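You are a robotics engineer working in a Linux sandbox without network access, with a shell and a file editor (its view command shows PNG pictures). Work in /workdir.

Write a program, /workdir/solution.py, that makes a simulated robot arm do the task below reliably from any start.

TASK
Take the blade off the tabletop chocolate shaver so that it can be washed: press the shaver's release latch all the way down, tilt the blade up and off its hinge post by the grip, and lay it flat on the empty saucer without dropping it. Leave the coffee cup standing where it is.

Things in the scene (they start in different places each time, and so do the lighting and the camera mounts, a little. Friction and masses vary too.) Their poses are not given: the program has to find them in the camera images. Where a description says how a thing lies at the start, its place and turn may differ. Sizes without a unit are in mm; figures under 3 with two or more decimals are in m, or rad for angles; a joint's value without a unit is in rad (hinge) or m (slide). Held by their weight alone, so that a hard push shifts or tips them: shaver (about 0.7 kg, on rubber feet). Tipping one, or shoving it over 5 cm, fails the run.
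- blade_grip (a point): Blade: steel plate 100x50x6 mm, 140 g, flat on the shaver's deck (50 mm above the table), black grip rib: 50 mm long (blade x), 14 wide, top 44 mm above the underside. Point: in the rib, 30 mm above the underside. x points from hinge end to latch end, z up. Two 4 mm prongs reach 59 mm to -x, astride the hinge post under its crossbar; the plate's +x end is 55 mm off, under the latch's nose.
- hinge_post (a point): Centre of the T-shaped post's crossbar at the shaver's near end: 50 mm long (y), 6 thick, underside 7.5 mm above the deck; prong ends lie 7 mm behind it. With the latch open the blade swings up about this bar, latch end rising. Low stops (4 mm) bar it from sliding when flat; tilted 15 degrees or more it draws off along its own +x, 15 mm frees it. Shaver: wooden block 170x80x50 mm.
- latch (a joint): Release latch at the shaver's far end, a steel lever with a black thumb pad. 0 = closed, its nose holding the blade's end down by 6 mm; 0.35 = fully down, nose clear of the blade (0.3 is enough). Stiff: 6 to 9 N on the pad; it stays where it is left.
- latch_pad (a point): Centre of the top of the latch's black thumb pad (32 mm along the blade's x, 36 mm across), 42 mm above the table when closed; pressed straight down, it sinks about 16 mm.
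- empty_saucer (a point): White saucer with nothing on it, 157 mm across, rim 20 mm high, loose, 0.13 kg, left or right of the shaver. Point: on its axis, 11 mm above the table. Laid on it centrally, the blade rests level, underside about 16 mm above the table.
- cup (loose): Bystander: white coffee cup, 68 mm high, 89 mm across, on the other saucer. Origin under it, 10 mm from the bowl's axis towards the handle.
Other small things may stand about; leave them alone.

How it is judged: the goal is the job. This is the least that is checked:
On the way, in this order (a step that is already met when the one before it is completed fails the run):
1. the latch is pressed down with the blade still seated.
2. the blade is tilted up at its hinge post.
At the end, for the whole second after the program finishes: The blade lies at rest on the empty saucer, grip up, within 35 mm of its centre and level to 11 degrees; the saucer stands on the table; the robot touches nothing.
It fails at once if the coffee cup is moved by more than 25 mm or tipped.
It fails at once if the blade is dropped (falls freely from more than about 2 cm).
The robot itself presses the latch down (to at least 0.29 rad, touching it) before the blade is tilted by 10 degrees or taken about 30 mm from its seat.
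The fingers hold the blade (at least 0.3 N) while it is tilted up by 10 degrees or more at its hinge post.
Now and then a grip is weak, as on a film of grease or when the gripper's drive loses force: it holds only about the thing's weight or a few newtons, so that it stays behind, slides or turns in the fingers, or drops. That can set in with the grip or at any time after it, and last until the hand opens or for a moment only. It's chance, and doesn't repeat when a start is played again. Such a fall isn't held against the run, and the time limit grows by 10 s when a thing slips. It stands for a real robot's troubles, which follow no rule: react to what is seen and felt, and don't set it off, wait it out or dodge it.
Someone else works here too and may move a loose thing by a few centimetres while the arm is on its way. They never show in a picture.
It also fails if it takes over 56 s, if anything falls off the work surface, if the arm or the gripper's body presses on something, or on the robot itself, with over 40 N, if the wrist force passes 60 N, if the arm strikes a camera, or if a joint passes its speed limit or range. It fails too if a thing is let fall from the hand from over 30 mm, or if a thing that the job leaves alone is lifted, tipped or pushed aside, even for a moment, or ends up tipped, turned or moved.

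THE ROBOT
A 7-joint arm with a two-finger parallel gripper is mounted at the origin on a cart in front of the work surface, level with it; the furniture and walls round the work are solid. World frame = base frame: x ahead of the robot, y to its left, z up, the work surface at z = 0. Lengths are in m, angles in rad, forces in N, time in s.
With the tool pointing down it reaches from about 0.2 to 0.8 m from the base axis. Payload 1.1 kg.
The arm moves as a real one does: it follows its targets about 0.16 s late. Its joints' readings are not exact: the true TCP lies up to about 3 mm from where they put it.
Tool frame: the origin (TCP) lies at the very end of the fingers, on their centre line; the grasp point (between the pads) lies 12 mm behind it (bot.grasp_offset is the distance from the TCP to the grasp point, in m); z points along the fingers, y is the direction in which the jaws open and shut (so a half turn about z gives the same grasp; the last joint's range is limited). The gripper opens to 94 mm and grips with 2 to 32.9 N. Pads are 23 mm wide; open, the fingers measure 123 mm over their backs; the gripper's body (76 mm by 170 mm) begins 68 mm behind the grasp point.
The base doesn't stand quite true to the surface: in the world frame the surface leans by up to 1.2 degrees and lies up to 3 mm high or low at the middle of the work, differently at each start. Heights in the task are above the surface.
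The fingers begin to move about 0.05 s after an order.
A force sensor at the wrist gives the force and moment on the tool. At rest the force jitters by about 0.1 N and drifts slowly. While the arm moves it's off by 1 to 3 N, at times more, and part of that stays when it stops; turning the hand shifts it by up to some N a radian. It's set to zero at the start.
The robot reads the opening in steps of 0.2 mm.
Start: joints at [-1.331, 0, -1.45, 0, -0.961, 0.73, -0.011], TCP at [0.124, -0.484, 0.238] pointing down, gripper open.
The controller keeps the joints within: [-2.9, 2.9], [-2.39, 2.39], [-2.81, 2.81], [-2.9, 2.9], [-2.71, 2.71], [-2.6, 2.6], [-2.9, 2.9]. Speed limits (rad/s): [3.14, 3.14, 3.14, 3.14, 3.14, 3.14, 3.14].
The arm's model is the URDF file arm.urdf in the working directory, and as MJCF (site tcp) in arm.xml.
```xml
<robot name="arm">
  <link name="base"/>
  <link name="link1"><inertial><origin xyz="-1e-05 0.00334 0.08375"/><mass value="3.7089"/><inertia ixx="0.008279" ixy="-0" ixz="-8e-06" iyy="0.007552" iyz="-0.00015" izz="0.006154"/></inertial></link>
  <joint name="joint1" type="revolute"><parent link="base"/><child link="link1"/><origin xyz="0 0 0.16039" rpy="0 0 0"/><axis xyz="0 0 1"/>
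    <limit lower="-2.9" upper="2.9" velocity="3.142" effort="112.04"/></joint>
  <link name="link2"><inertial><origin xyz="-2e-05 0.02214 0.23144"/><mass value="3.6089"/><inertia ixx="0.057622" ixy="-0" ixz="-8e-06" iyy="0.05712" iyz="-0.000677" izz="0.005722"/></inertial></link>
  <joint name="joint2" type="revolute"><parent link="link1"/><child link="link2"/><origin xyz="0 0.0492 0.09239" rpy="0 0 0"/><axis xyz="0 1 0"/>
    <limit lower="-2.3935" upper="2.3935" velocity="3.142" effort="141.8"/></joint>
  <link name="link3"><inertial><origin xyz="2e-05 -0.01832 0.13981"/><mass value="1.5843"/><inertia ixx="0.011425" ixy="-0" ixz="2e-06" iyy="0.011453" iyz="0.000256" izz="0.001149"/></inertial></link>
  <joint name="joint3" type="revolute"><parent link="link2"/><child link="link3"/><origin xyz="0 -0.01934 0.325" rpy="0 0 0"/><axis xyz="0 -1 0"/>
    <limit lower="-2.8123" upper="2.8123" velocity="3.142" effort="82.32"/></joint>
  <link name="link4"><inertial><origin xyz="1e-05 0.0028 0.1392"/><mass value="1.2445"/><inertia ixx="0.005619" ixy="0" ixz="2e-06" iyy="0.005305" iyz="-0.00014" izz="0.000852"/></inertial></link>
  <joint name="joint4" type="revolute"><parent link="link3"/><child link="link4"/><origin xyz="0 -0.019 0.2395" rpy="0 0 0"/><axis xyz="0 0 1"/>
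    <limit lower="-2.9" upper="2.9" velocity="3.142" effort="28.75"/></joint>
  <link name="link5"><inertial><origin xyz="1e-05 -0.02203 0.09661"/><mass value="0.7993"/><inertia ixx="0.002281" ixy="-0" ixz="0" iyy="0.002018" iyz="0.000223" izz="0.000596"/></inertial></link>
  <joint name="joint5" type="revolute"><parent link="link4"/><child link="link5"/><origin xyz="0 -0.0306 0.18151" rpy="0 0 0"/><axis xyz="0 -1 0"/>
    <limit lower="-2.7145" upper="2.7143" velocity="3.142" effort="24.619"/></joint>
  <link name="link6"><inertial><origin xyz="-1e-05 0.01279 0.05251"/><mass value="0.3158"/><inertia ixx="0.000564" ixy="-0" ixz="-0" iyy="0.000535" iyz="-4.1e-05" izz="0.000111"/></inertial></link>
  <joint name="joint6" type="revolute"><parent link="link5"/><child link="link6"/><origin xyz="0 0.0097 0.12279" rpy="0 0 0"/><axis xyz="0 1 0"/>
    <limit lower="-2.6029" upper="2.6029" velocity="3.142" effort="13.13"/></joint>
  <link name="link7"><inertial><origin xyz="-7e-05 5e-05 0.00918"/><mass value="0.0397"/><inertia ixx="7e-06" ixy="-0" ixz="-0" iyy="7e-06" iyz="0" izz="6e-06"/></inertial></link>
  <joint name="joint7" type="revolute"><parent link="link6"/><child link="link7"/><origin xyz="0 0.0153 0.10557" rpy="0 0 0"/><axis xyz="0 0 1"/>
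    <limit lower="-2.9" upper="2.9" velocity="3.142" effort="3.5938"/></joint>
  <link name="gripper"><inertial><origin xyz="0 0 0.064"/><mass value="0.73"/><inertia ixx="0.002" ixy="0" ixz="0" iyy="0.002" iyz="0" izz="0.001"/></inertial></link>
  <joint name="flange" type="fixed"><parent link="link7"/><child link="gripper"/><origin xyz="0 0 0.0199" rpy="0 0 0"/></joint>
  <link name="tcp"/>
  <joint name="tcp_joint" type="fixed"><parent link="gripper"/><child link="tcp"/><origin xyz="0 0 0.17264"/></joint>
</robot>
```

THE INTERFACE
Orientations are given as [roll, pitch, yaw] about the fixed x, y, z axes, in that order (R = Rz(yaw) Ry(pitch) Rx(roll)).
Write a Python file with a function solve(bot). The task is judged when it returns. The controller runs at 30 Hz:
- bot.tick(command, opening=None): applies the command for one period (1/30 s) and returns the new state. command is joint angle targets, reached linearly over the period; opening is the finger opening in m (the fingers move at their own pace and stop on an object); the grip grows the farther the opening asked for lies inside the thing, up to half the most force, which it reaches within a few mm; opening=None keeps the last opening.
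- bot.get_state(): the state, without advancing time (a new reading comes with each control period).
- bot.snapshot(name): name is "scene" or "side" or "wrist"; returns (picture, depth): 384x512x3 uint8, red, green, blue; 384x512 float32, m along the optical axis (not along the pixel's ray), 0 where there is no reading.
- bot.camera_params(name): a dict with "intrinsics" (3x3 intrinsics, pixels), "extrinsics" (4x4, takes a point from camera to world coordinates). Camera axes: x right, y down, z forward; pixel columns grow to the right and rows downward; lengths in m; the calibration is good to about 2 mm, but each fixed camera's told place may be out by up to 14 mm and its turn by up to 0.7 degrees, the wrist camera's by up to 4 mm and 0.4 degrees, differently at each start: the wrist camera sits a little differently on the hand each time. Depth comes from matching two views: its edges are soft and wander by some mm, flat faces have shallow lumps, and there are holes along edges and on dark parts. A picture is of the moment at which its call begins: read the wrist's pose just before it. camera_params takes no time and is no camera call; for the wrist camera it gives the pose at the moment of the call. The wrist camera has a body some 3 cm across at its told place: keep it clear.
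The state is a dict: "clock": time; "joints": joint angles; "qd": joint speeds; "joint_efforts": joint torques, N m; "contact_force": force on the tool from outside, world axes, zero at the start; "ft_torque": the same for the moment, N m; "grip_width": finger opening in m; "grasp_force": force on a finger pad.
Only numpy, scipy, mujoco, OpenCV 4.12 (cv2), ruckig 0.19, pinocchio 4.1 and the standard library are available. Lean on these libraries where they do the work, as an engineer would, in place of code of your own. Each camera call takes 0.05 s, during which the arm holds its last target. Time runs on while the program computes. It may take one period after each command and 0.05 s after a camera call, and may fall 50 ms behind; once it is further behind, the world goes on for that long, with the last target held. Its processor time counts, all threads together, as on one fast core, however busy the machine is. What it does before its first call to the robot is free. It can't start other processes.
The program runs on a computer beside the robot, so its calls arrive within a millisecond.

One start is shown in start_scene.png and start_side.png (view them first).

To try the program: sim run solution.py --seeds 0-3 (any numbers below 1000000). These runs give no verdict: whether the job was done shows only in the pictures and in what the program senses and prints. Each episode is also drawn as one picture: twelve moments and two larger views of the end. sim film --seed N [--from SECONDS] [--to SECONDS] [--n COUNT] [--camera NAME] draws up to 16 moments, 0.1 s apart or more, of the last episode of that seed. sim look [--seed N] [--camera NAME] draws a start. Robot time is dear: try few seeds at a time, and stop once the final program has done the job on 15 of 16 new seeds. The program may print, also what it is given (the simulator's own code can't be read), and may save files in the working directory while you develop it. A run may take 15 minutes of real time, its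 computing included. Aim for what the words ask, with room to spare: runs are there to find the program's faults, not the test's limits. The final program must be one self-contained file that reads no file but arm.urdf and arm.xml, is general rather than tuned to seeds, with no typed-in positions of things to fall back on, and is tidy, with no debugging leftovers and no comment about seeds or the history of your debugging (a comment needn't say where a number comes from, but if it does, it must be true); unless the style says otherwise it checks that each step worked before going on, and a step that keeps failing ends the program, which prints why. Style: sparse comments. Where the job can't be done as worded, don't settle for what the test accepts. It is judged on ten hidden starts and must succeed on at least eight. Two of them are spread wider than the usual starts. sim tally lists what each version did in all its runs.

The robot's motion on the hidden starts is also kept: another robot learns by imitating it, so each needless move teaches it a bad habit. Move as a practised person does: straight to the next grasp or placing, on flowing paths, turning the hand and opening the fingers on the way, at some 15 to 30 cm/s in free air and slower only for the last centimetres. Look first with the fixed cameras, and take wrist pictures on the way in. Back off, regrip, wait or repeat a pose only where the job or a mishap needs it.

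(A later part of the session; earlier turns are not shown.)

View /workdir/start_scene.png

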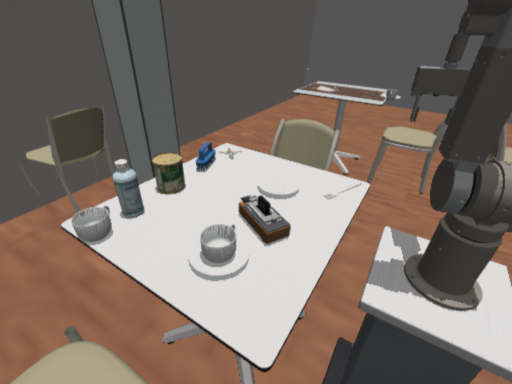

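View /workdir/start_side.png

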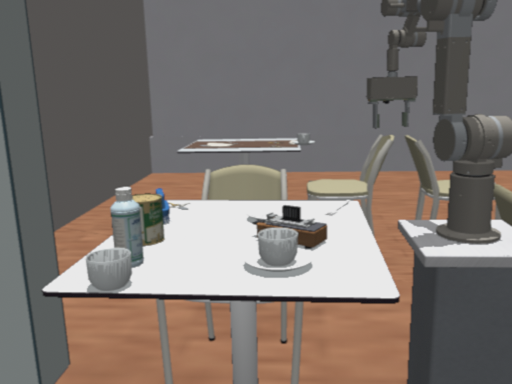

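View /workdir/pics/film_17_0.png

```bash
cd /workdir; python dev/lg.py 180691 2 7.5; python dev/lg.py 180691 7.5 17 2
```

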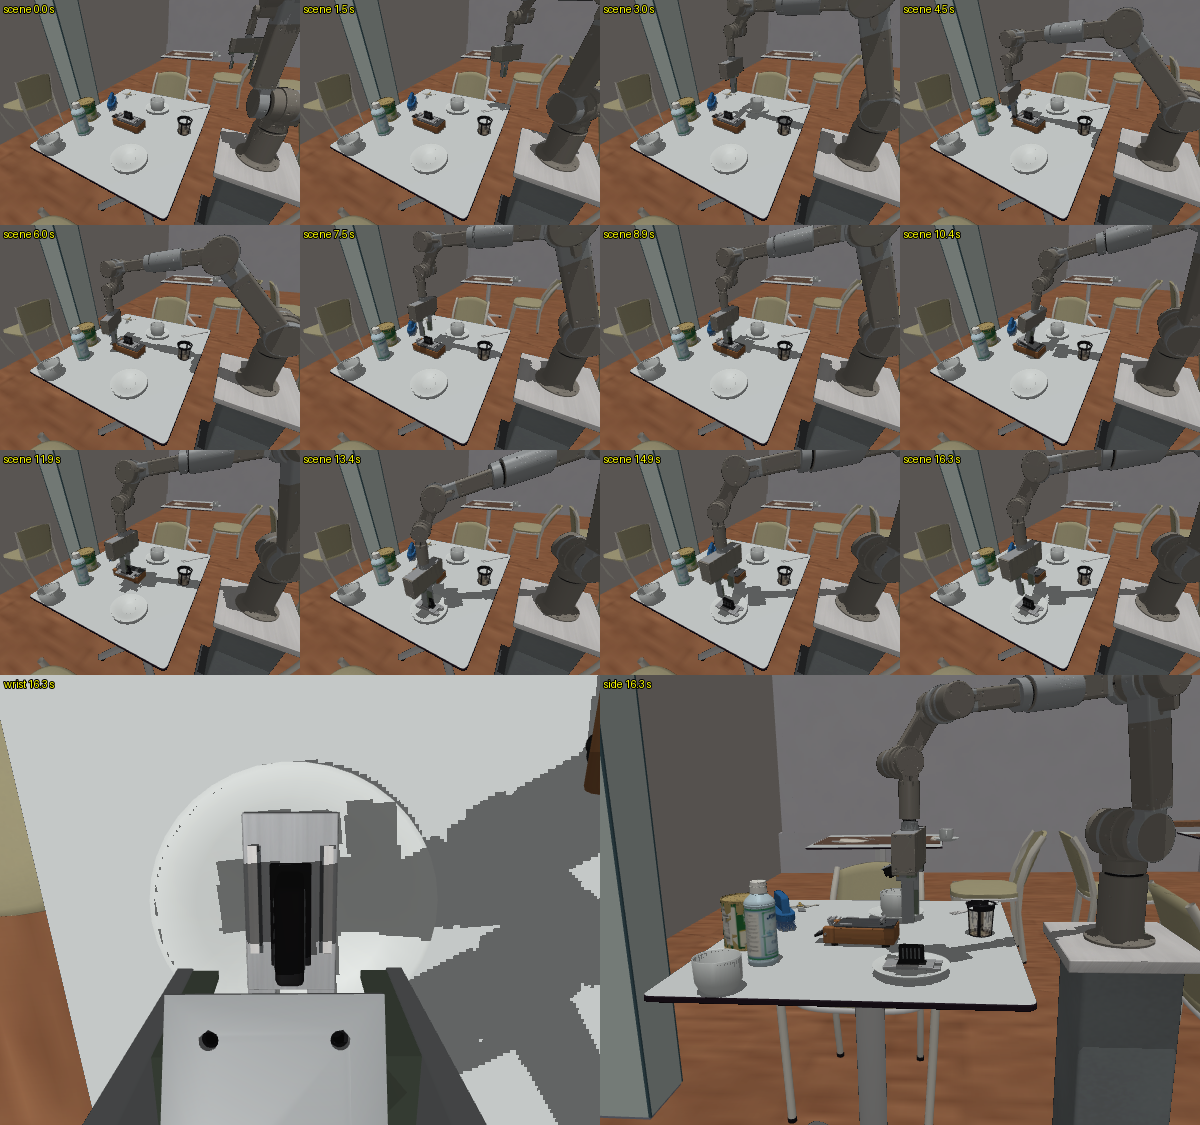

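```text
[('wrist', 0.0), ('scene', 0.05), ('wrist', 2.89), ('wrist', 3.67), ('wrist', 7.33), ('wrist', 12.31), ('wrist', 14.99)]
2.02 [ 418.7 -224.1  198.6] [35.3 28.7 -5.5] v 279 tilt -0.0 [-0.9  0.0 -0.5] [-0.8  4.7 -0.2] w0.5 g0.0
2.06 [ 425.7 -218.0  197.7] [35.3 28.8 -5.5] v 279 tilt -0.0 [-1.4 -0.2  0.0] [-2.1  6.2 -0.6] w0.5 g0.0
2.09 [ 432.7 -212.0  196.8] [35.2 28.8 -5.6] v 278 tilt -0.0 [-1.4 -0.3 -0.3] [-1.6  6.8 -0.4] w0.5 g0.0
2.12 [ 439.7 -205.9  195.9] [35.2 28.9 -5.6] v 279 tilt -0.0 [-2.2 -0.2  0.0] [-1.4  5.5 -1.0] w0.5 g0.0
2.16 [ 446.7 -199.9  195.0] [35.2 29.0 -5.6] v 279 tilt -0.0 [-2.2 -0.1 -0.4] [-1.5  5.1 -0.7] w0.5 g0.0
2.19 [ 453.7 -193.8  194.1] [35.2 29.0 -5.7] v 278 tilt -0.0 [-2.2 -0.4 -0.3] [-2.3  6.1 -1.1] w0.5 g0.0
2.23 [ 460.7 -187.8  193.2] [35.2 29.1 -5.7] v 279 tilt -0.1 [-2.2 -0.5  0.3] [-2.7  6.4 -0.3] w0.5 g0.0
2.26 [ 467.7 -181.7  192.3] [35.2 29.1 -5.8] v 279 tilt -0.1 [-1.2 -0.0  0.5] [-1.6  6.5 -0.9] w0.5 g0.0
2.29 [ 474.7 -175.7  191.4] [35.2 29.2 -5.8] v 279 tilt -0.1 [-1.3  0.1  0.1] [-2.8  7.1 -1.0] w0.5 g0.0
2.33 [ 481.7 -169.6  190.5] [35.1 29.2 -5.8] v 279 tilt -0.1 [-1.6  0.2  0.2] [-3.3  6.7 -0.6] w0.5 g0.0
2.36 [ 488.7 -163.6  189.6] [35.1 29.3 -5.9] v 280 tilt -0.1 [-2.2 -0.0 -0.3] [-2.9  7.4 -0.8] w0.5 g0.0
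2.39 [ 495.7 -157.5  188.7] [35.1 29.3 -5.9] v 279 tilt -0.1 [-2.0 -1.1 -0.7] [-2.9  7.2 -0.7] w0.5 g0.0
2.42 [ 502.8 -151.4  187.8] [35.1 29.4 -6.0] v 280 tilt -0.1 [-1.8 -0.4 -0.6] [-2.6  7.0 -1.4] w0.5 g0.0
2.46 [ 509.8 -145.4  186.9] [35.1 29.4 -6.0] v 280 tilt -0.1 [-1.8 -0.5 -0.5] [-2.3  6.9 -1.1] w0.5 g0.0
2.49 [ 516.8 -139.3  186.0] [35.0 29.5 -6.1] v 279 tilt -0.1 [-2.6 -0.7 -0.6] [-2.1  7.4 -1.5] w0.5 g0.0
2.52 [ 523.8 -133.2  185.1] [35.0 29.5 -6.1] v 280 tilt -0.1 [-2.7 -0.9 -0.1] [-3.2  7.9 -0.5] w0.5 g0.0
2.56 [ 530.8 -127.2  184.2] [35.0 29.6 -6.2] v 280 tilt -0.1 [-1.9 -0.6  0.5] [-3.2  7.2 -1.5] w0.5 g0.0
2.59 [ 537.8 -121.1  183.3] [35.0 29.6 -6.2] v 279 tilt -0.1 [-2.6 -0.8 -0.1] [-2.4  6.7 -2.2] w0.5 g0.0
2.62 [ 544.9 -115.0  182.4] [34.9 29.6 -6.3] v 280 tilt -0.1 [-1.7 -1.2 -0.2] [-3.7  7.4 -1.7] w0.5 g0.0
2.66 [ 551.9 -109.0  181.5] [34.9 29.7 -6.4] v 280 tilt -0.1 [-1.8 -0.6 -0.0] [-3.9  7.8 -0.9] w0.5 g0.0
2.69 [ 558.9 -102.9  180.6] [34.9 29.7 -6.4] v 279 tilt -0.1 [-2.3 -0.7 -0.3] [-3.8  8.5 -1.1] w0.5 g0.0
2.73 [565.9 -96.8 179.8] [34.8 29.8 -6.5] v 280 tilt -0.1 [-1.5 -0.2 -1.3] [-4.9  7.5 -1.4] w0.5 g0.0
2.76 [573.0 -90.7 178.9] [34.8 29.8 -6.5] v 280 tilt -0.1 [-1.2  0.3 -1.0] [-2.8  7.0 -1.4] w0.5 g0.0
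2.79 [580.0 -84.7 178.0] [34.8 29.8 -6.6] v 279 tilt -0.1 [-1.6 -0.5 -0.7] [-4.2  7.3 -1.2] w0.5 g0.0
2.83 [587.0 -78.6 177.1] [34.7 29.8 -6.7] v 280 tilt -0.1 [-2.2 -0.4  0.0] [-4.1  8.0 -1.1] w0.5 g0.0
2.86 [594.1 -72.5 176.2] [34.7 29.9 -6.7] v 280 tilt -0.1 [-2.1 -1.2  0.2] [-4.0  8.2 -2.0] w0.5 g0.0
2.89 [601.1 -66.4 175.3] [34.7 29.9 -6.8] v 280 tilt -0.1 [-2.1 -1.9  0.4] [-4.2  7.8 -2.3] w0.5 g0.0
2.98 [618.3 -51.6 173.0] [24.4 21.2 -5.4] v 274 tilt -0.1 [-0.9 -0.6  0.1] [ 0.8  1.0 -1.6] w0.5 g0.0
3.01 [623.7 -46.7 172.0] [26.0 22.4 -5.3] v 220 tilt -0.1 [-2.4 -1.6  0.1] [-1.9  4.0 -2.0] w0.5 g0.0
3.04 [628.2 -42.4 171.1] [28.6 24.2 -5.4] v 188 tilt -0.2 [-2.4 -1.0  0.4] [-5.1  8.9 -1.6] w0.5 g0.0
3.08 [632.9 -38.0 170.6] [30.8 25.8 -5.8] v 194 tilt -0.2 [-2.6 -0.6  0.3] [-6.5 12.8 -2.2] w0.5 g0.0
3.11 [638.3 -33.3 170.2] [32.0 27.0 -6.3] v 217 tilt -0.2 [-1.8 -0.4 -0.1] [-6.3 10.3 -1.8] w0.5 g0.0
3.14 [644.5 -28.3 169.8] [32.1 27.5 -6.7] v 239 tilt -0.2 [-2.4 -1.3  0.2] [-7.5 10.5 -2.7] w0.5 g0.0
3.17 [651.0 -23.0 169.3] [31.4 27.3 -7.0] v 253 tilt -0.2 [-2.6 -1.4 -0.5] [-6.4  9.3 -3.1] w0.5 g0.0
3.21 [657.7 -17.5 168.6] [30.1 26.6 -7.0] v 258 tilt -0.1 [-2.4 -1.7 -0.1] [-5.3  7.2 -1.6] w0.5 g0.0
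3.24 [664.1 -12.1 167.8] [28.5 25.6 -6.6] v 255 tilt -0.1 [-1.7 -1.4  0.3] [-5.0  7.4 -2.5] w0.5 g0.0
3.27 [670.3  -6.8 166.9] [26.7 24.6 -6.0] v 247 tilt -0.1 [-1.7 -1.0  0.3] [-4.2  6.6 -2.3] w0.5 g0.0
3.31 [676.2  -1.5 165.9] [24.9 23.5 -5.1] v 238 tilt -0.1 [-1.2 -1.9 -0.4] [-5.6  5.6 -0.8] w0.5 g0.0
3.34 [681.6   3.6 165.1] [23.0 22.1 -4.2] v 225 tilt -0.1 [-1.8 -1.8 -0.5] [-4.5  6.1 -1.9] w0.5 g0.0
3.38 [686.6   8.5 164.3] [20.9 20.7 -3.5] v 210 tilt -0.1 [-2.3 -1.5 -0.5] [-4.2  5.4 -2.2] w0.5 g0.0
3.41 [691.3  13.0 163.8] [18.5 19.0 -3.2] v 197 tilt -0.1 [-2.6 -1.5 -0.1] [-4.4  6.8 -1.2] w0.5 g0.0
3.44 [695.8  17.2 163.5] [15.6 17.0 -3.7] v 184 tilt -0.0 [-2.0 -1.1  0.4] [-4.2  6.5 -2.2] w0.5 g0.0
3.48 [700.0  21.1 163.4] [12.5 14.6 -5.0] v 172 tilt 0.1 [-1.8 -1.0 -0.4] [-4.7  5.9 -1.6] w0.5 g0.0
3.51 [704.0  24.6 163.2] [ 9.1 12.1 -7.4] v 158 tilt 0.3 [-1.4 -0.8 -0.7] [-4.5  6.2 -0.8] w0.5 g0.0
3.54 [707.1  27.6 162.9] [  6.3   9.4 -10.5] v 130 tilt 0.4 [-1.2 -1.2 -0.5] [-3.6  3.6 -2.5] w0.5 g0.0
3.58 [708.7  30.1 162.2] [  4.7   7.1 -13.9] v  92 tilt 0.4 [-1.8 -1.2  0.3] [-3.4  7.2 -2.0] w0.5 g0.0
3.61 [709.9  32.2 160.7] [  3.5   5.2 -17.2] v  83 tilt 0.4 [-2.3 -0.9 -0.4] [-4.4  8.4 -1.5] w0.5 g0.0
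3.64 [711.1  33.7 158.4] [  2.3   3.7 -20.1] v  90 tilt 0.4 [-2.2 -1.2 -0.1] [-3.5  6.5 -1.9] w0.5 g0.0
3.67 [712.0  34.9 155.3] [  1.4   2.7 -22.3] v 103 tilt 0.5 [-2.3 -1.1  0.4] [-3.8  7.2 -2.6] w0.5 g0.0
3.76 [713.9  36.3 146.6] [ -0.6   1.3 -18.9] v 109 tilt 0.6 [-1.8 -1.3 -0.2] [-6.0  8.4 -1.9] w0.5 g0.0
3.79 [714.7  36.6 143.8] [ -1.4   1.2 -21.4] v  87 tilt 0.6 [-2.0 -1.6  0.3] [-6.5  8.7 -2.6] w0.5 g0.0
3.83 [715.5  36.8 140.9] [ -2.1   1.1 -23.8] v  90 tilt 0.7 [-1.8 -1.4  0.4] [-6.0  7.3 -1.9] w0.5 g0.0
3.86 [716.0  36.9 137.4] [ -2.7   1.1 -25.7] v 106 tilt 0.8 [-1.9 -1.4  0.7] [-6.2  7.6 -2.1] w0.5 g0.0
3.89 [716.2  37.0 133.1] [ -2.8   1.0 -26.7] v 129 tilt 0.8 [-1.7 -1.2  0.0] [-6.7  6.9 -1.7] w0.5 g0.0
3.92 [716.0  37.2 128.1] [ -2.7   1.0 -27.0] v 151 tilt 0.7 [-2.4 -1.1  0.1] [-6.0  8.4 -2.9] w0.5 g0.0
3.96 [715.7  37.3 122.5] [ -2.4   0.8 -26.9] v 167 tilt 0.7 [-2.1 -1.0  0.1] [-5.3  8.1 -2.2] w0.5 g0.0
3.99 [715.2  37.5 116.7] [ -2.1   0.3 -26.5] v 176 tilt 0.6 [-2.2 -0.6  0.6] [-6.9  8.5 -1.8] w0.5 g0.0
4.03 [714.8  37.6 110.7] [ -1.8  -0.1 -26.1] v 180 tilt 0.5 [-2.4 -0.8  0.1] [-5.3  8.5 -1.3] w0.5 g0.0
4.06 [714.4  37.7 104.7] [ -1.5  -0.4 -25.5] v 180 tilt 0.4 [-2.0 -1.4  0.7] [-5.7  7.6 -1.5] w0.5 g0.0
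4.09 [714.0  37.6  98.7] [ -1.1  -0.4 -24.8] v 178 tilt 0.3 [-2.0 -1.5  0.1] [-6.6  8.6 -1.3] w0.5 g0.0
4.12 [713.7  37.6  92.9] [ -0.8  -0.3 -23.7] v 176 tilt 0.3 [-2.1 -2.1 -0.2] [-6.7  7.9 -1.5] w0.5 g0.0
4.16 [713.4  37.6  87.2] [ -0.5  -0.2 -22.3] v 172 tilt 0.2 [-2.0 -2.7 -0.3] [-6.0  7.3 -1.6] w0.5 g0.0
4.19 [713.0  37.6  81.6] [ -0.2  -0.1 -20.3] v 167 tilt 0.1 [-1.8 -2.0 -0.1] [-5.6  8.7 -1.6] w0.5 g0.0
4.22 [712.7  37.6  76.3] [  0.2  -0.0 -17.7] v 159 tilt 0.1 [-1.8 -2.1  0.1] [-6.1  7.6 -1.0] w0.5 g0.0
4.26 [712.3  37.6  71.4] [  0.5   0.0 -14.7] v 148 tilt 0.0 [-1.7 -1.9 -0.0] [-7.0  8.4 -2.1] w0.5 g0.0
4.29 [712.0  37.6  67.0] [  0.9   0.1 -11.4] v 132 tilt -0.0 [-2.4 -1.2 -0.5] [-6.9  8.4 -2.3] w0.5 g0.0
4.33 [711.7  37.6  63.3] [ 1.1  0.1 -8.5] v 113 tilt -0.1 [-2.7 -1.3 -0.7] [-6.1  9.6 -2.0] w0.5 g0.0
4.36 [711.6  37.6  60.3] [ 1.2  0.1 -6.2] v  90 tilt -0.1 [-2.2 -1.3 -0.9] [-7.0  7.9 -2.9] w0.5 g0.0
4.39 [711.7  37.6  58.1] [ 1.1  0.1 -4.7] v  67 tilt -0.1 [-2.4 -1.1 -0.5] [-5.7  8.7 -1.9] w0.5 g0.0
4.42 [712.0  37.6  56.5] [ 0.8  0.1 -3.8] v  48 tilt -0.0 [-2.4 -1.2 -0.3] [-6.6  8.4 -1.5] w0.5 g0.0
4.46 [712.4  37.6  55.4] [ 0.4  0.1 -3.4] v  34 tilt 0.0 [-1.9 -1.3 -0.2] [-7.8  7.1 -1.4] w0.5 g0.0
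4.49 [712.9  37.6  54.7] [-0.0  0.1 -3.3] v  26 tilt 0.1 [-2.2 -1.1 -0.3] [-6.8  7.9 -1.3] w0.5 g0.0
4.53 [713.3  37.6  54.1] [-0.5  0.1 -3.4] v  22 tilt 0.2 [-1.9 -1.0  0.1] [-7.8  6.0 -2.0] w0.5 g0.0
4.56 [713.5  37.6  53.6] [-0.7  0.1 -3.5] v  17 tilt 0.2 [-1.7 -1.0 -0.1] [-5.8  6.1 -1.7] w0.5 g0.0
4.59 [713.5  37.6  53.0] [-0.7  0.1 -3.7] v  17 tilt 0.2 [-1.9 -1.3 -0.2] [-7.4  8.4 -1.6] w0.5 g0.0
4.62 [713.5  37.6  52.5] [-0.7  0.1 -3.7] v  17 tilt 0.2 [-2.3 -1.6  0.0] [-6.7  9.1 -2.8] w0.5 g0.0
4.66 [713.5  37.6  51.9] [-0.7  0.2 -3.8] v  18 tilt 0.2 [-2.1 -1.5  0.1] [-6.9  8.4 -1.6] w0.5 g0.0
4.69 [713.6  37.6  51.3] [-0.8  0.2 -3.9] v  19 tilt 0.2 [-2.3 -1.5  0.1] [-6.1  7.8 -2.2] w0.5 g0.0
4.72 [713.6  37.6  50.6] [-0.8  0.2 -3.9] v  19 tilt 0.2 [-1.9 -1.2  0.1] [-6.4  8.3 -1.8] w0.5 g0.0
4.76 [713.5  37.6  49.8] [-0.7  0.2 -3.8] v  23 tilt 0.2 [-2.0 -1.5 -0.1] [-6.4  6.2 -2.1] w0.5 g0.0
4.79 [713.3  37.6  49.0] [-0.5  0.2 -3.6] v  27 tilt 0.2 [-2.3 -1.5 -0.1] [-7.0  8.1 -2.1] w0.5 g0.0
4.83 [713.1  37.6  48.1] [-0.3  0.2 -3.3] v  28 tilt 0.2 [-2.2 -1.3 -0.3] [-6.1  8.0 -2.1] w0.5 g0.0
4.86 [713.0  37.6  47.2] [-0.2  0.2 -3.2] v  26 tilt 0.2 [-2.1 -1.6 -0.2] [-7.6  7.8 -1.8] w0.5 g0.0
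4.89 [712.9  37.6  46.4] [-0.1  0.3 -3.0] v  24 tilt 0.1 [-2.0 -1.3 -0.2] [-5.9  8.3 -1.6] w0.5 g0.0
4.92 [712.9  37.6  45.9] [-0.1  0.3 -3.2] v  17 tilt 0.1 [-2.7 -1.4  5.4] [-10.6  25.9  -1.9] w0.5 g3.0
4.96 [713.0  37.6  45.7] [-0.2  0.3 -3.6] v   6 tilt 0.2 [-2.8 -1.4  6.3] [-10.4  27.0  -1.5] w0.5 g3.2
4.99 [713.1  37.6  45.5] [-0.3  0.3 -4.1] v   6 tilt 0.2 [-3.2 -1.7  6.6] [-8.3 40.2 -1.5] w0.5 g3.2
5.03 [713.2  37.6  45.3] [-0.4  0.3 -4.6] v   8 tilt 0.2 [-3.6 -1.4  6.6] [-5.8 40.4 -0.8] w0.5 g3.4
5.06 [713.3  37.6  45.0] [-0.5  0.3 -4.9] v  10 tilt 0.2 [-3.5 -1.7  6.8] [-6.3 42.5 -1.3] w0.5 g3.5
5.09 [713.4  37.6  44.6] [-0.7  0.3 -5.2] v  12 tilt 0.2 [-3.5 -1.6  7.0] [-5.9 43.1  0.6] w0.5 g3.6
5.12 [713.6  37.6  44.2] [-0.9  0.3 -5.5] v  14 tilt 0.3 [-4.1 -1.9  7.1] [-7.6 43.1 -0.8] w0.5 g3.6
5.16 [713.8  37.6  43.7] [-1.1  0.4 -5.7] v  15 tilt 0.3 [-4.0 -2.2  7.0] [-10.1  42.4   0.3] w0.5 g3.6
5.19 [714.0  37.6  43.3] [-1.2  0.4 -5.9] v  15 tilt 0.3 [-3.5 -2.5  7.4] [-13.5  41.6  -0.4] w0.5 g3.6
5.22 [714.2  37.6  42.8] [-1.4  0.4 -6.1] v  15 tilt 0.3 [-3.2 -2.3  7.5] [-13.9  41.2   0.1] w0.5 g3.6
5.26 [714.4  37.6  42.2] [-1.6  0.4 -6.2] v  19 tilt 0.4 [-2.4 -2.6  7.9] [-16.4  24.9  -0.4] w0.5 g3.8
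5.29 [714.6  37.6  41.6] [-1.8  0.4 -6.2] v  20 tilt 0.4 [-2.0 -2.5  7.9] [-16.5  16.0  -0.9] w0.5 g3.9
5.33 [714.8  37.6  41.0] [-2.0  0.4 -6.3] v  18 tilt 0.5 [-1.4 -2.4  7.5] [-19.3   7.6  -0.9] w0.5 g4.0
5.36 [715.0  37.6  40.5] [-2.2  0.4 -6.4] v  17 tilt 0.5 [-1.3 -2.4  8.3] [-21.0   2.3  -1.9] w0.5 g4.0
5.39 [715.1  37.6  39.9] [-2.4  0.4 -6.5] v  17 tilt 0.5 [-1.0 -2.4  8.0] [-22.3  -4.9  -2.3] w0.5 g4.1
5.42 [715.3  37.6  39.4] [-2.5  0.5 -6.7] v  17 tilt 0.5 [-0.7 -2.8  8.1] [-24.6 -10.2  -1.9] w0.5 g4.1
5.46 [715.4  37.6  38.9] [-2.7  0.5 -6.8] v  17 tilt 0.6 [-0.5 -3.2  8.3] [-26.1 -17.3  -2.4] w0.5 g4.2
5.49 [715.6  37.6  38.3] [-2.8  0.5 -6.9] v  17 tilt 0.6 [ 0.3 -3.1  8.5] [-25.8 -23.3  -2.9] w0.5 g4.3
5.53 [715.7  37.6  37.7] [-2.9  0.5 -7.0] v  17 tilt 0.6 [ 0.4 -3.3  8.4] [-28.1 -30.6  -3.0] w0.5 g4.3
5.56 [715.8  37.6  37.2] [-3.1  0.5 -7.1] v  17 tilt 0.6 [ 0.9 -3.0  8.5] [-28.0 -37.1  -3.9] w0.5 g4.4
5.59 [715.9  37.6  36.6] [-3.2  0.5 -7.2] v  17 tilt 0.6 [ 0.6 -2.9  8.3] [-28.9 -43.4  -3.4] w0.5 g4.4
5.62 [716.0  37.6  36.0] [-3.3  0.5 -7.3] v  18 tilt 0.7 [ 1.3 -2.8  8.4] [-28.9 -50.0  -4.4] w0.5 g4.5
5.66 [716.1  37.6  35.5] [-3.4  0.5 -7.4] v  18 tilt 0.7 [ 2.1 -3.0  8.3] [-30.7 -57.4  -4.2] w0.5 g4.5
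5.69 [716.2  37.6  34.9] [-3.5  0.6 -7.5] v  18 tilt 0.7 [ 2.0 -3.2  8.5] [-30.9 -61.5  -5.2] w0.5 g4.6
5.72 [716.3  37.6  34.3] [-3.6  0.6 -7.6] v  18 tilt 0.7 [ 2.2 -3.4  8.5] [-31.7 -59.4  -4.0] w0.5 g4.5
5.76 [716.4  37.6  33.7] [-3.7  0.6 -7.6] v  19 tilt 0.7 [ 2.2 -3.3  8.1] [-30.7 -60.9  -4.9] w0.5 g4.5
5.79 [716.5  37.6  33.0] [-3.8  0.6 -7.6] v  20 tilt 0.7 [ 2.3 -3.5  8.4] [-31.1 -63.8  -5.1] w0.5 g4.5
5.83 [716.6  37.6  32.3] [-3.8  0.6 -7.4] v  20 tilt 0.7 [ 2.3 -3.2  7.9] [-30.4 -64.6  -5.3] w0.5 g4.5
5.86 [716.7  37.6  31.9] [-3.9  0.6 -7.1] v  13 tilt 0.8 [ 1.6 -2.9 12.7] [-27.9 -44.8  -4.1] w0.5 g6.7
5.89 [716.7  37.6  31.8] [-4.0  0.6 -7.0] v   4 tilt 0.8 [ 0.9 -3.2 14.0] [-25.4 -35.1  -3.9] w0.5 g7.2
5.92 [716.7  37.6  31.8] [-4.0  0.6 -7.0] v   1 tilt 0.8 [ 0.7 -3.1 14.3] [-26.2 -24.7  -2.8] w0.5 g7.1
5.96 [716.7  37.6  31.8] [-4.0  0.6 -7.0] v   1 tilt 0.8 [ 0.0 -3.0 14.1] [-26.6 -16.5  -2.6] w0.5 g7.2
5.99 [716.8  37.6  31.7] [-4.0  0.6 -7.0] v   1 tilt 0.8 [-0.0 -2.9 14.4] [-26.3 -11.5  -1.9] w0.5 g7.2
6.03 [716.8  37.6  31.7] [-4.0  0.6 -6.9] v   1 tilt 0.8 [-0.2 -3.1 15.0] [-26.5  -6.3  -1.8] w0.5 g7.3
6.06 [716.8  37.6  31.7] [-4.0  0.6 -6.9] v   0 tilt 0.8 [-0.4 -3.2 15.1] [-26.3  -3.4  -1.8] w0.5 g7.3
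6.09 [716.8  37.6  31.7] [-4.1  0.6 -6.9] v   0 tilt 0.8 [-0.5 -3.3 15.1] [-25.8  -0.2  -1.1] w0.5 g7.4
6.12 [716.8  37.6  31.7] [-0.0 -0.0  0.0] v   0 tilt 0.8 [-0.7 -3.2 15.2] [-26.4   2.1  -1.5] w0.5 g7.4
6.16 [716.8  37.6  31.7] [-0.0 -0.0  0.2] v   0 tilt 0.8 [-0.7 -3.1 15.1] [-25.2   2.0  -1.3] w0.5 g7.4
6.19 [716.8  37.6  31.7] [-0.0 -0.0  0.8] v   0 tilt 0.8 [-0.8 -3.2 14.8] [-25.7   2.8  -1.1] w0.5 g7.4
6.22 [716.8  37.6  31.7] [-0.1 -0.0  1.9] v   0 tilt 0.8 [-0.9 -3.2 14.9] [-24.8   1.5  -0.9] w0.5 g7.4
6.26 [716.8  37.6  31.7] [-0.2 -0.0  3.7] v   0 tilt 0.8 [-0.7 -3.1 15.1] [-26.1   2.3  -1.3] w0.5 g7.4
6.29 [716.8  37.6  31.7] [-0.3 -0.1  6.4] v   0 tilt 0.8 [-0.8 -3.4 15.1] [-26.0   2.0  -1.5] w0.5 g7.4
6.33 [716.8  37.6  31.7] [-0.4 -0.1  9.9] v   0 tilt 0.8 [-0.7 -3.5 15.2] [-25.6   1.3  -1.8] w0.5 g7.4
6.36 [716.8  37.6  31.7] [-0.6 -0.2 14.4] v   0 tilt 0.8 [-0.6 -3.2 14.9] [-26.0   0.2  -1.7] w0.5 g7.4
6.39 [716.7  37.6  31.9] [-0.8 -0.3 19.4] v   7 tilt 0.8 [ 0.8 -3.5  8.5] [-32.9 -35.1  -2.7] w0.5 g4.6
6.42 [716.5  37.6  32.4] [-0.9 -0.3 24.7] v  16 tilt 0.7 [ 2.3 -2.8  1.1] [-29.2 -67.1  -4.7] w0.5 g1.5
6.46 [714.8  37.7  33.3] [ 0.6 -0.5 30.1] v  59 tilt 0.4 [ 0.0 -1.2 -0.2] [ -3.3 -22.6  -3.6] w0.5 g0.5
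6.49 [711.6  37.5  35.1] [ 3.5 -0.4 34.9] v 110 tilt -0.1 [-3.0 -1.5 -1.8] [-8.7 12.3 -2.4] w0.5 g0.0
6.53 [709.3  37.5  38.4] [ 5.5 -0.5 38.3] v 120 tilt -0.5 [-2.8 -1.9 -2.9] [-8.8 -5.1 -3.5] w0.5 g0.7
6.56 [709.3  37.5  43.4] [ 5.2 -0.5 39.8] v 152 tilt -0.5 [-2.2 -2.6 -2.6] [-10.9  -9.6  -2.6] w0.5 g0.5
6.59 [709.6  37.5  50.1] [ 4.6 -0.7 39.5] v 200 tilt -0.5 [-2.2 -1.5 -1.7] [-7.1  3.4 -1.8] w0.5 g0.1
6.62 [710.1  37.5  57.9] [ 3.8 -0.8 37.8] v 233 tilt -0.4 [-2.7 -1.5 -0.3] [-7.0  8.5 -1.6] w0.5 g0.0
6.66 [711.0  37.6  66.2] [ 2.5 -0.9 34.9] v 251 tilt -0.3 [-1.1 -1.1 -0.1] [-5.8  8.1 -2.5] w1.2 g0.0
6.69 [712.0  37.6  74.5] [ 0.7 -0.9 31.2] v 253 tilt -0.1 [-0.7 -1.3  0.5] [-6.8  6.8 -1.1] w4.8 g0.0
6.72 [712.8  37.7  82.6] [-1.3 -0.9 26.9] v 243 tilt 0.0 [-1.3 -1.6  0.9] [-6.4  6.1 -1.4] w10.1 g0.0
6.76 [713.2  37.7  89.9] [-3.7 -0.9 22.4] v 222 tilt 0.2 [-2.1 -1.6  0.8] [-5.9  6.6 -2.1] w16.2 g0.0
6.79 [713.3  37.7  96.4] [-6.5 -0.7 17.9] v 194 tilt 0.3 [-1.8 -1.6  0.4] [-6.1  6.3 -1.4] w22.6 g0.0
6.83 [712.8  37.7 101.8] [-9.7 -0.4 13.6] v 163 tilt 0.3 [-1.0 -1.5  0.8] [-5.8  4.9 -1.0] w29.2 g0.0
6.86 [711.7  37.7 106.2] [-13.0  -0.0   9.9] v 135 tilt 0.3 [-1.9 -1.5  0.5] [-5.5  8.1 -2.1] w35.9 g0.0
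6.89 [710.5  37.6 110.5] [-17.0   0.4   5.7] v 134 tilt 0.4 [-1.4 -1.7  1.3] [-6.3  4.3 -1.8] w42.4 g0.0
6.92 [708.5  37.6 114.4] [-20.8   0.9   1.7] v 132 tilt 0.4 [-2.3 -0.9  1.0] [-6.2  6.8 -1.4] w46.2 g0.0
6.96 [705.8  37.5 117.1] [-24.4   1.5  -1.2] v 115 tilt 0.5 [-1.8 -1.4  0.9] [-6.9  3.6 -1.5] w48.2 g0.0
6.99 [702.2  37.4 118.8] [-27.4   2.2  -3.0] v 118 tilt 0.6 [-0.9 -1.3  0.7] [-4.9  2.6 -1.0] w49.1 g0.0
7.03 [697.6  37.4 119.6] [-29.4   2.6  -4.0] v 142 tilt 0.5 [-1.3 -1.7  0.3] [-7.1  3.9 -1.8] w49.6 g0.0
7.06 [692.1  37.8 120.0] [-30.6   2.8  -4.5] v 163 tilt 0.5 [-1.8 -1.4  0.5] [-7.0  5.8 -1.9] w49.8 g0.0
7.09 [686.2  38.2 120.1] [-31.3   2.9  -4.8] v 178 tilt 0.4 [-2.3 -0.7  0.4] [-5.4  6.7 -1.2] w49.9 g0.0
7.12 [680.0  38.7 120.1] [-31.8   2.9  -5.0] v 187 tilt 0.4 [-2.3 -1.0  0.8] [-5.9  6.3 -1.4] w49.9 g0.0
7.16 [673.6  39.3 120.1] [-31.9   2.9  -5.1] v 192 tilt 0.3 [-1.4 -0.0  1.2] [-4.9  6.8 -1.0] w49.9 g0.0
7.19 [667.2  39.8 120.1] [-31.6   2.8  -5.3] v 194 tilt 0.3 [-1.9 -0.8  0.8] [-3.7  7.4 -0.9] w49.9 g0.0
7.22 [660.7  40.3 120.1] [-30.8   2.7  -5.4] v 196 tilt 0.2 [-1.9 -0.9 -0.0] [-6.0  7.4 -2.3] w49.9 g0.0
7.26 [654.2  40.9 120.1] [-29.4   2.6  -5.5] v 194 tilt 0.2 [-2.3 -0.4 -0.2] [-5.1  8.2 -1.9] w49.9 g0.0
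7.29 [647.9  41.4 120.1] [-27.3   2.4  -5.6] v 189 tilt 0.2 [-2.7 -1.0 -0.5] [-5.2  9.9 -1.4] w50.1 g0.0
7.33 [641.9  41.9 120.1] [-24.5   2.2  -5.7] v 182 tilt 0.2 [-1.5 -0.6  0.0] [-5.2 10.7 -1.6] w50.1 g0.0
7.41 [629.0  42.9 120.2] [-14.1   1.4  -5.9] v 154 tilt 0.1 [-3.1 -0.4  0.2] [-4.3 12.6 -1.4] w50.1 g0.0
7.44 [625.5  43.2 120.2] [-12.2   1.2  -6.0] v 105 tilt 0.1 [-2.9 -0.2 -0.3] [-4.1 12.3 -0.8] w50.1 g0.0
7.47 [622.8  43.4 120.3] [-10.5   1.1  -6.0] v  82 tilt 0.1 [-2.0 -0.4  0.0] [-4.1  8.8 -1.0] w50.1 g0.0
[('wrist', 0.0), ('scene', 0.05), ('wrist', 2.89), ('wrist', 3.67), ('wrist', 7.33), ('wrist', 12.31), ('wrist', 14.99)]
7.51 [620.2  43.6 120.1] [-8.3  1.0 -5.9] v  78 tilt 0.0 [-2.2 -0.3 -0.1] [-3.3  8.5 -1.6] w50.1 g0.0
7.58 [615.4  43.8 119.0] [-3.6  0.7 -5.0] v  71 tilt -0.2 [-2.2 -0.5 -0.4] [-4.0 11.9 -1.1] w50.1 g0.0
7.64 [613.8  44.1 117.4] [-2.0  0.6 -5.1] v  27 tilt -0.1 [-2.0 -0.7 -0.0] [-3.9  8.8 -1.1] w50.1 g0.0
7.71 [613.5  44.3 115.7] [-1.7  0.6 -7.8] v  29 tilt -0.1 [-2.0 -0.5  0.2] [-3.6  7.2 -0.7] w50.1 g0.0
7.78 [613.0  44.5 113.0] [ -1.3   0.8 -11.9] v  46 tilt -0.1 [-1.9 -0.5  0.4] [-3.8  8.1 -0.8] w50.1 g0.0
7.84 [612.8  44.8 109.0] [ -1.1   1.0 -15.8] v  64 tilt -0.1 [-1.6 -0.7  0.5] [-4.9  6.5 -1.5] w50.1 g0.0
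7.91 [612.1  45.1 104.2] [ -0.5   1.1 -18.9] v  75 tilt -0.1 [-1.9 -0.2  0.4] [-4.1  6.2 -1.4] w50.1 g0.0
7.97 [612.3  45.5  98.8] [ -0.6   1.1 -20.5] v  86 tilt 0.0 [-2.3 -0.9  0.3] [-4.2  7.5 -1.2] w50.1 g0.0
8.04 [612.6  46.0  91.6] [ -1.0   1.0 -18.1] v 113 tilt 0.1 [-2.0 -0.5 -0.0] [-3.5  6.7 -1.3] w50.1 g0.0
8.11 [612.1  46.3  83.8] [ -0.5   0.7 -12.3] v 116 tilt -0.0 [-1.8 -0.9  0.0] [-4.1  7.3 -0.6] w50.1 g0.0
8.18 [611.4  46.5  77.5] [ 0.3  0.5 -6.3] v  87 tilt -0.2 [-2.2 -0.4 -0.3] [-4.1  7.9 -1.6] w49.3 g0.0
8.24 [611.1  46.7  73.8] [ 0.5  0.4 -2.6] v  45 tilt -0.2 [-2.1 -0.8  0.0] [-5.2  8.9 -1.5] w40.4 g0.0
8.31 [611.8  46.8  72.4] [-0.2  0.3 -1.1] v  20 tilt -0.1 [-2.2 -0.9  0.1] [-3.7  8.2 -1.2] w27.9 g0.0
8.38 [612.6  46.8  71.9] [-1.0  0.3 -0.6] v  10 tilt -0.0 [-1.7 -0.9 -0.4] [-3.9  6.8 -1.4] w14.5 g0.0
8.44 [612.6  46.8  71.8] [-1.0  0.3 -0.6] v   0 tilt -0.1 [-3.2 -0.7  5.1] [-14.0  19.4  -0.1] w13.9 g16.4
8.51 [612.6  46.8  71.8] [-1.0  0.3 -0.6] v   0 tilt -0.1 [-3.7 -0.6  8.2] [-13.9  29.7  -0.3] w13.9 g16.4
8.57 [612.6  46.8  71.8] [-1.0  0.3 -0.6] v   0 tilt -0.1 [-4.5 -0.9 10.9] [-13.8  42.6   0.4] w13.9 g16.4
8.64 [612.8  46.8  71.8] [-1.2  0.3 -0.6] v   3 tilt -0.1 [-4.9 -1.1 12.7] [-16.0  45.9  -1.3] w13.9 g16.4
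8.71 [613.0  46.8  71.8] [-1.3  0.3 -0.6] v   1 tilt -0.2 [-5.1 -1.2 14.8] [-16.2  53.1  -1.1] w13.9 g16.4
8.78 [613.1  46.8  71.8] [-1.4  0.3 -0.5] v   2 tilt -0.2 [-5.0 -1.1 16.3] [-17.2  58.5  -1.0] w13.9 g16.4
8.84 [613.2  46.8  71.8] [-1.5  0.3 -0.5] v   1 tilt -0.2 [-5.7 -1.0 18.1] [-16.5  64.2  -0.8] w13.9 g16.4
8.91 [613.3  46.8  71.7] [-1.6  0.3 -0.5] v   1 tilt -0.2 [-6.1 -1.2 19.5] [-16.7  69.2  -1.0] w13.9 g16.4
8.97 [613.4  46.8  71.8] [-1.7  0.3 -0.5] v   2 tilt -0.2 [-5.6 -1.4 17.7] [-17.0  63.6  -0.6] w13.9 g16.4
9.04 [613.4  46.8  71.8] [-1.7  0.3 -0.5] v   0 tilt -0.2 [-5.6 -1.0 17.7] [-17.0  62.2  -0.9] w13.9 g16.4
9.11 [613.4  46.8  71.8] [-1.7  0.3 -0.5] v   0 tilt -0.2 [-5.8 -1.1 17.7] [-17.0  61.5   0.3] w13.9 g16.4
9.18 [613.4  46.8  71.8] [-1.7  0.3 -0.5] v   0 tilt -0.2 [-5.7 -1.1 17.8] [-15.2  62.6  -0.7] w13.9 g16.4
9.24 [613.4  46.8  71.8] [-1.9  0.3  0.0] v   0 tilt -0.1 [-5.8 -1.0 17.8] [-14.7  64.3  -0.8] w13.9 g16.4
9.31 [613.4  46.8  71.8] [-2.2  0.3  1.0] v   0 tilt -0.0 [-3.1 -1.1 15.4] [-11.1  28.3  -2.8] w13.9 g16.4
9.38 [613.5  46.9  71.8] [-2.6  0.1  2.2] v   4 tilt 0.5 [-1.8 -3.0 13.3] [-56.4  29.0  -5.0] w13.9 g16.5
9.44 [613.4  47.6  71.7] [-3.0 -0.5  3.4] v  11 tilt 1.3 [-1.0 -2.2  9.7] [-49.0   7.6  -1.6] w13.9 g16.5
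9.51 [612.4  48.5  71.7] [-2.4 -1.4  4.5] v  24 tilt 2.2 [-0.6 -1.5  6.0] [-36.6   5.8   2.2] w13.9 g16.5
9.57 [611.2  49.5  71.9] [-1.6 -2.3  5.5] v  19 tilt 3.1 [ 0.9 -2.0  3.8] [-41.5 -17.2   3.4] w13.9 g16.5
9.64 [611.0  49.3  72.6] [-1.9 -2.2  5.9] v  14 tilt 4.3 [ 1.5 -2.1  3.6] [-27.4 -17.2   0.2] w13.9 g16.4
9.71 [610.7  49.3  73.8] [-2.0 -2.2  5.9] v  18 tilt 5.4 [ 0.8 -1.6  2.8] [-28.5 -19.1  -0.5] w13.9 g16.4
9.78 [610.3  49.4  74.9] [-2.2 -2.2  5.8] v  18 tilt 6.6 [ 1.0 -1.6  2.8] [-27.6 -24.7  -1.7] w13.9 g16.4
9.84 [610.0  49.4  76.1] [-2.4 -2.2  5.8] v  18 tilt 7.7 [ 1.3 -1.5  2.9] [-25.9 -30.0  -1.6] w13.9 g16.4
9.91 [609.6  49.4  77.3] [-2.5 -2.2  5.7] v  18 tilt 8.9 [ 1.2 -1.4  2.1] [-24.3 -33.4  -2.4] w13.9 g16.4
9.97 [609.2  49.4  78.4] [-2.7 -2.2  5.6] v  18 tilt 10.1 [ 1.0 -1.4  1.8] [-24.1 -37.2  -3.2] w13.9 g16.4
10.04 [608.8  49.5  79.6] [-2.9 -2.2  5.5] v  18 tilt 11.2 [ 1.6 -1.0  1.5] [-22.5 -42.2  -3.2] w13.9 g16.4
10.11 [608.3  49.5  80.7] [-3.1 -2.2  5.5] v  18 tilt 12.4 [ 2.0 -1.3  1.4] [-20.6 -47.7  -3.4] w13.9 g16.4
10.18 [607.9  49.5  81.9] [-3.2 -2.2  5.3] v  18 tilt 13.6 [ 2.5 -1.2  0.9] [-21.2 -53.1  -2.6] w13.9 g16.4
10.24 [607.4  49.5  83.0] [-2.8 -2.2  4.7] v  18 tilt 14.7 [ 2.5 -1.1  0.7] [-19.3 -63.6  -3.7] w13.9 g16.4
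10.31 [606.6  49.5  83.9] [-0.5 -2.4  4.4] v  20 tilt 15.6 [ 2.7 -1.2 -0.6] [ -8.7 -59.8  -2.6] w13.9 g16.4
10.38 [605.1  49.3  84.4] [ 4.3 -2.4  4.9] v  24 tilt 16.0 [ 1.3 -0.4 -1.5] [  4.5 -34.2  -1.1] w13.9 g16.4
10.44 [605.1  48.8  84.8] [ 8.0 -2.2  5.7] v  13 tilt 16.2 [-1.6 -0.2 -1.9] [ 0.2 24.5 -1.5] w13.9 g16.4
10.51 [605.5  48.3  85.1] [11.5 -2.0  6.5] v  11 tilt 16.2 [-1.9 -0.7 -2.0] [-1.9 33.2 -2.4] w13.9 g16.4
10.57 [607.2  48.2  86.4] [13.5 -2.3  6.4] v  46 tilt 16.2 [-2.5 -1.0 -2.7] [-2.8 38.6 -2.4] w13.9 g16.4
10.64 [611.3  48.4  88.3] [12.6 -2.8  5.4] v  67 tilt 16.3 [-1.8 -1.6 -5.8] [-8.3 34.2 -2.0] w13.9 g16.4
10.71 [616.0  48.8  90.0] [ 9.4 -3.3  4.4] v  80 tilt 16.4 [-0.9 -1.5 -3.8] [-9.3 13.0 -5.2] w13.9 g16.4
10.78 [620.7  49.3  92.7] [ 5.3 -3.8  2.8] v  75 tilt 16.5 [-1.9 -1.0 -1.6] [-2.1 28.3 -2.0] w13.9 g16.4
10.84 [623.4  48.9  94.6] [ 3.4 -3.5  2.3] v  47 tilt 16.0 [-2.1 -0.8 -2.4] [-0.4 32.9 -1.7] w13.9 g16.4
10.91 [626.2  47.5  96.6] [ 1.6 -2.3  2.2] v  57 tilt 15.0 [-1.0 -1.2 -2.1] [-3.3 27.1 -2.9] w13.9 g16.4
10.97 [627.7  47.2  98.4] [ 1.2 -2.0  2.5] v  30 tilt 13.2 [-1.9 -1.3 -1.9] [-1.7 28.6 -1.6] w13.9 g16.4
11.04 [628.9  47.1 100.1] [ 1.0 -2.1  2.8] v  33 tilt 10.8 [-1.9 -1.0 -1.7] [-2.4 25.3 -1.6] w13.9 g16.4
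11.11 [630.4  46.9 101.9] [ 0.2 -1.8  2.6] v  36 tilt 8.2 [-2.1 -1.2 -2.1] [-3.3 19.9 -0.9] w13.9 g16.4
11.18 [632.0  46.7 103.5] [-1.9 -0.4  2.1] v  33 tilt 5.6 [-2.5 -0.7 -2.0] [-4.1 15.1 -1.8] w13.9 g16.4
11.24 [633.3  46.8 104.6] [-5.7  3.0  1.5] v  22 tilt 3.5 [-1.5 -0.8 -1.8] [-6.2 10.0 -1.8] w13.9 g16.4
11.31 [633.2  47.9 105.2] [-10.6   8.1   1.2] v  22 tilt 2.0 [-1.5 -0.6 -1.6] [ 0.3  5.2 -1.2] w13.9 g16.4
11.38 [630.8  48.8 105.3] [-15.4  16.0   1.2] v  50 tilt 1.0 [-1.1 -1.5 -1.7] [-5.7  2.1 -1.5] w13.9 g16.4
11.44 [625.3  51.8 104.7] [-18.5  23.7   1.9] v 111 tilt 0.3 [-2.0 -2.5 -3.6] [-14.2  10.2  -1.6] w13.9 g16.4
11.51 [619.1  59.4 105.1] [-21.6  27.4   1.8] v 161 tilt -0.1 [-1.1 -1.5 -2.4] [-9.9  2.2 -1.6] w13.9 g16.4
11.57 [611.0  70.3 105.8] [-22.7  27.9   1.3] v 217 tilt -0.1 [-1.4 -1.2 -1.4] [-6.9  3.1 -0.5] w13.9 g16.4
11.64 [601.3  82.2 106.6] [-22.3  27.4   0.7] v 229 tilt -0.2 [-2.1 -1.4 -0.3] [-3.7  8.5 -1.0] w13.9 g16.4
11.71 [592.2  93.9 107.4] [-22.4  27.1   0.1] v 221 tilt -0.2 [-2.0 -1.1 -1.1] [-4.6  5.8 -0.9] w13.9 g16.4
11.78 [583.1 105.3 107.9] [-22.6  27.0  -0.2] v 220 tilt -0.2 [-1.7 -1.3 -1.0] [-3.5  6.7 -0.7] w13.9 g16.4
11.84 [573.9 116.8 108.3] [-22.7  26.9  -0.4] v 220 tilt -0.2 [-2.2 -1.5 -1.3] [-5.8  6.6 -2.0] w13.9 g16.4
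11.91 [564.7 128.2 108.5] [-22.7  26.8  -0.4] v 220 tilt -0.3 [-1.4 -1.0 -0.9] [-4.0  6.5 -0.6] w13.9 g16.4
11.97 [555.5 139.6 108.7] [-22.7  26.8  -0.4] v 220 tilt -0.3 [-1.5 -1.6 -1.8] [-5.6  8.1 -1.5] w13.9 g16.4
12.04 [546.3 151.1 109.0] [-22.8  26.8  -0.5] v 220 tilt -0.3 [-2.1 -1.0 -1.8] [-4.1  7.4 -1.9] w13.9 g16.4
12.11 [537.1 162.5 109.2] [-22.8  26.7  -0.5] v 220 tilt -0.3 [-1.6 -1.0 -1.5] [-4.3  7.3 -1.8] w13.9 g16.4
12.18 [527.9 173.9 109.4] [-22.8  26.7  -0.5] v 220 tilt -0.3 [-1.6 -1.0 -2.0] [-4.2  6.4 -1.6] w13.9 g16.4
12.24 [518.7 185.3 109.6] [-22.8  26.6  -0.5] v 220 tilt -0.3 [-1.7 -0.3 -1.8] [-3.7  6.6 -1.4] w13.9 g16.4
12.31 [509.5 196.7 109.8] [-22.2  25.7  -0.6] v 220 tilt -0.4 [-1.7 -0.8 -1.4] [-3.4  6.9 -1.0] w13.9 g16.4
12.43 [494.9 214.6 110.3] [-14.7  16.5  -0.8] v 166 tilt -0.4 [-2.4  0.3 -1.7] [-0.4 10.6 -1.4] w13.9 g16.4
12.49 [489.0 221.9 110.2] [-13.6  15.2  -0.7] v 138 tilt -0.4 [-2.0  0.1 -1.4] [-3.4  5.3 -1.7] w13.9 g16.4
12.56 [482.9 228.6 110.0] [-10.1  11.8  -1.1] v 135 tilt -0.5 [-2.1  0.2 -1.6] [-2.7  9.7 -1.2] w13.9 g16.4
12.62 [477.5 234.1 109.6] [-5.3  7.9 -3.6] v 109 tilt -0.6 [-2.2 -0.3 -1.4] [-0.4  9.0 -0.6] w13.9 g16.4
12.69 [473.4 237.8 108.4] [-0.7  5.4 -8.5] v  76 tilt -0.7 [-2.8 -0.8 -1.3] [-3.3 13.7 -1.2] w13.9 g16.4
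12.76 [472.3 240.4 106.0] [  1.2   4.0 -14.7] v  54 tilt -0.6 [-2.3 -0.6 -1.1] [-3.4 10.0 -1.5] w13.9 g16.4
12.82 [473.5 242.8 103.1] [  1.0   3.2 -21.4] v  65 tilt -0.2 [-1.9 -0.8 -0.7] [-4.3  7.7 -1.5] w13.9 g16.4
12.89 [475.1 244.8  96.9] [  0.4   2.8 -25.0] v 114 tilt -0.0 [-2.1 -1.0 -0.9] [-4.2  6.3 -1.2] w13.9 g16.4
12.96 [475.7 246.2  87.2] [  0.7   2.8 -24.8] v 156 tilt -0.0 [-1.6 -0.9 -0.5] [-4.0  6.7 -1.5] w13.9 g16.4
13.03 [475.9 247.4  76.2] [  1.3   2.8 -21.5] v 167 tilt -0.2 [-1.7 -1.6 -1.6] [-4.6  8.4 -1.3] w13.9 g16.4
13.09 [476.1 248.6  65.8] [  1.6   2.4 -15.8] v 153 tilt -0.3 [-1.7 -0.4 -2.1] [-4.3  6.7 -2.0] w13.9 g16.4
13.16 [476.3 249.6  57.3] [ 1.6  1.7 -9.4] v 119 tilt -0.4 [-1.7 -0.7 -1.8] [-3.5  7.4 -1.0] w13.9 g16.4
13.22 [476.5 250.3  51.6] [ 1.4  1.0 -5.0] v  74 tilt -0.4 [-2.1 -1.1 -2.0] [-4.6  7.5 -1.3] w13.9 g16.4
13.29 [476.9 250.9  48.6] [ 1.0  0.4 -3.0] v  38 tilt -0.4 [-2.0 -0.8 -2.0] [-4.9  7.8 -1.4] w13.9 g16.4
13.36 [477.4 251.4  47.2] [ 0.5 -0.0 -2.5] v  20 tilt -0.3 [-2.0 -0.6 -1.6] [-4.8  8.0 -1.2] w13.9 g16.4
13.43 [477.8 251.6  46.3] [ 0.0 -0.3 -2.6] v  14 tilt -0.2 [-2.0 -0.4 -1.3] [-3.5  7.7 -1.2] w13.9 g16.4
13.49 [478.0 251.8  45.4] [-0.1 -0.4 -2.8] v  14 tilt -0.2 [-2.4 -0.5 -1.5] [-4.5  7.8 -1.2] w13.9 g16.4
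13.56 [478.0 251.8  44.4] [-0.2 -0.4 -2.7] v  16 tilt -0.2 [-2.1 -0.8 -1.4] [-4.3  7.1 -1.4] w13.9 g16.4
13.62 [478.0 251.8  43.3] [-0.1 -0.3 -2.6] v  17 tilt -0.2 [-2.0 -1.0 -1.7] [-4.9  7.8 -0.9] w13.9 g16.4
13.69 [477.9 251.7  42.2] [-0.0 -0.3 -2.5] v  17 tilt -0.2 [-1.7 -0.5 -1.2] [-4.8  7.6 -1.8] w13.9 g16.4
13.76 [477.9 251.7  41.1] [ 0.0 -0.3 -2.4] v  16 tilt -0.2 [-1.9 -0.7 -1.0] [-6.6  4.5 -0.6] w13.9 g16.4
13.82 [478.1 251.8  40.4] [-0.2 -0.3 -2.7] v  10 tilt -0.2 [-2.5 -1.1  1.9] [-19.3   2.0  -4.5] w13.9 g16.4
13.89 [478.2 251.9  39.9] [ 0.0 -0.0  0.2] v   6 tilt -0.2 [-4.0 -0.8  5.5] [-18.6  26.0  -5.8] w13.9 g16.4
13.96 [478.4 252.0  39.3] [-0.1 -0.1  0.8] v   9 tilt -0.2 [-2.3 -0.3  0.6] [-2.1  6.4 -1.5] w18.4 g0.0
14.03 [478.4 252.0  39.2] [-0.2 -0.1  0.9] v   1 tilt -0.2 [-2.0 -0.7  0.2] [-3.0  7.2 -0.5] w29.6 g0.0
14.09 [478.5 252.0  39.2] [-0.2 -0.1  0.9] v   1 tilt -0.2 [-2.1 -0.7 -0.0] [-3.1  8.2 -1.0] w42.4 g0.0
14.16 [478.6 252.1  39.2] [-0.3 -0.2  0.8] v   2 tilt -0.1 [-1.9 -0.6  0.2] [-3.6  8.1 -2.0] w48.2 g0.0
14.22 [478.7 252.1  39.3] [-0.4 -0.2  1.1] v   2 tilt -0.1 [-2.0 -0.4  0.1] [-4.1  7.6 -0.6] w49.6 g0.0
14.29 [478.5 252.0  39.3] [-0.2 -0.2  2.7] v   6 tilt -0.2 [-2.0 -0.4  0.1] [-4.8  7.9 -1.0] w49.9 g0.0
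14.36 [478.0 251.8  39.3] [ 0.2 -0.1  7.2] v   8 tilt -0.2 [-2.0 -0.8 -0.1] [-3.7  6.9 -1.2] w49.9 g0.0
14.43 [477.2 251.4  39.3] [ 1.0  0.1 15.2] v  17 tilt -0.4 [-1.8 -0.8 -0.3] [-2.9  6.1 -1.1] w49.9 g0.0
14.49 [475.8 250.7  40.8] [ 2.4  0.5 24.6] v  43 tilt -0.6 [-1.4 -0.4 -0.6] [-3.4  4.5 -0.8] w50.1 g0.0
14.56 [473.7 249.8  46.7] [ 4.4  1.2 31.3] v 114 tilt -0.9 [-2.1 -1.2 -1.0] [-6.2 10.5 -0.9] w50.1 g0.0
14.62 [474.1 250.0  58.0] [ 4.0  0.6 32.9] v 186 tilt -0.8 [-2.2 -1.2 -0.8] [-5.3  8.2 -1.5] w50.1 g0.0
14.69 [475.8 250.9  72.2] [ 2.3 -0.6 30.3] v 219 tilt -0.6 [-1.8 -0.8 -0.1] [-4.3  6.4 -0.7] w50.1 g0.0
14.76 [477.1 251.6  86.5] [ 1.0 -1.5 24.9] v 213 tilt -0.3 [-1.9 -0.7  0.4] [-3.4  5.7 -1.8] w50.1 g0.0
14.82 [477.9 252.0  99.2] [ 0.2 -2.1 17.7] v 181 tilt -0.2 [-2.4 -0.4  0.6] [-4.4  6.6 -1.2] w50.1 g0.0
14.89 [478.2 252.2 108.9] [-0.1 -2.3 10.4] v 133 tilt -0.1 [-2.2 -1.1  0.5] [-3.7  6.8 -1.7] w50.1 g0.0
14.96 [478.2 252.2 115.1] [-0.1 -2.4  4.7] v  80 tilt -0.1 [-2.2 -0.6  0.8] [-3.9  7.6 -1.4] w50.1 g0.0
```

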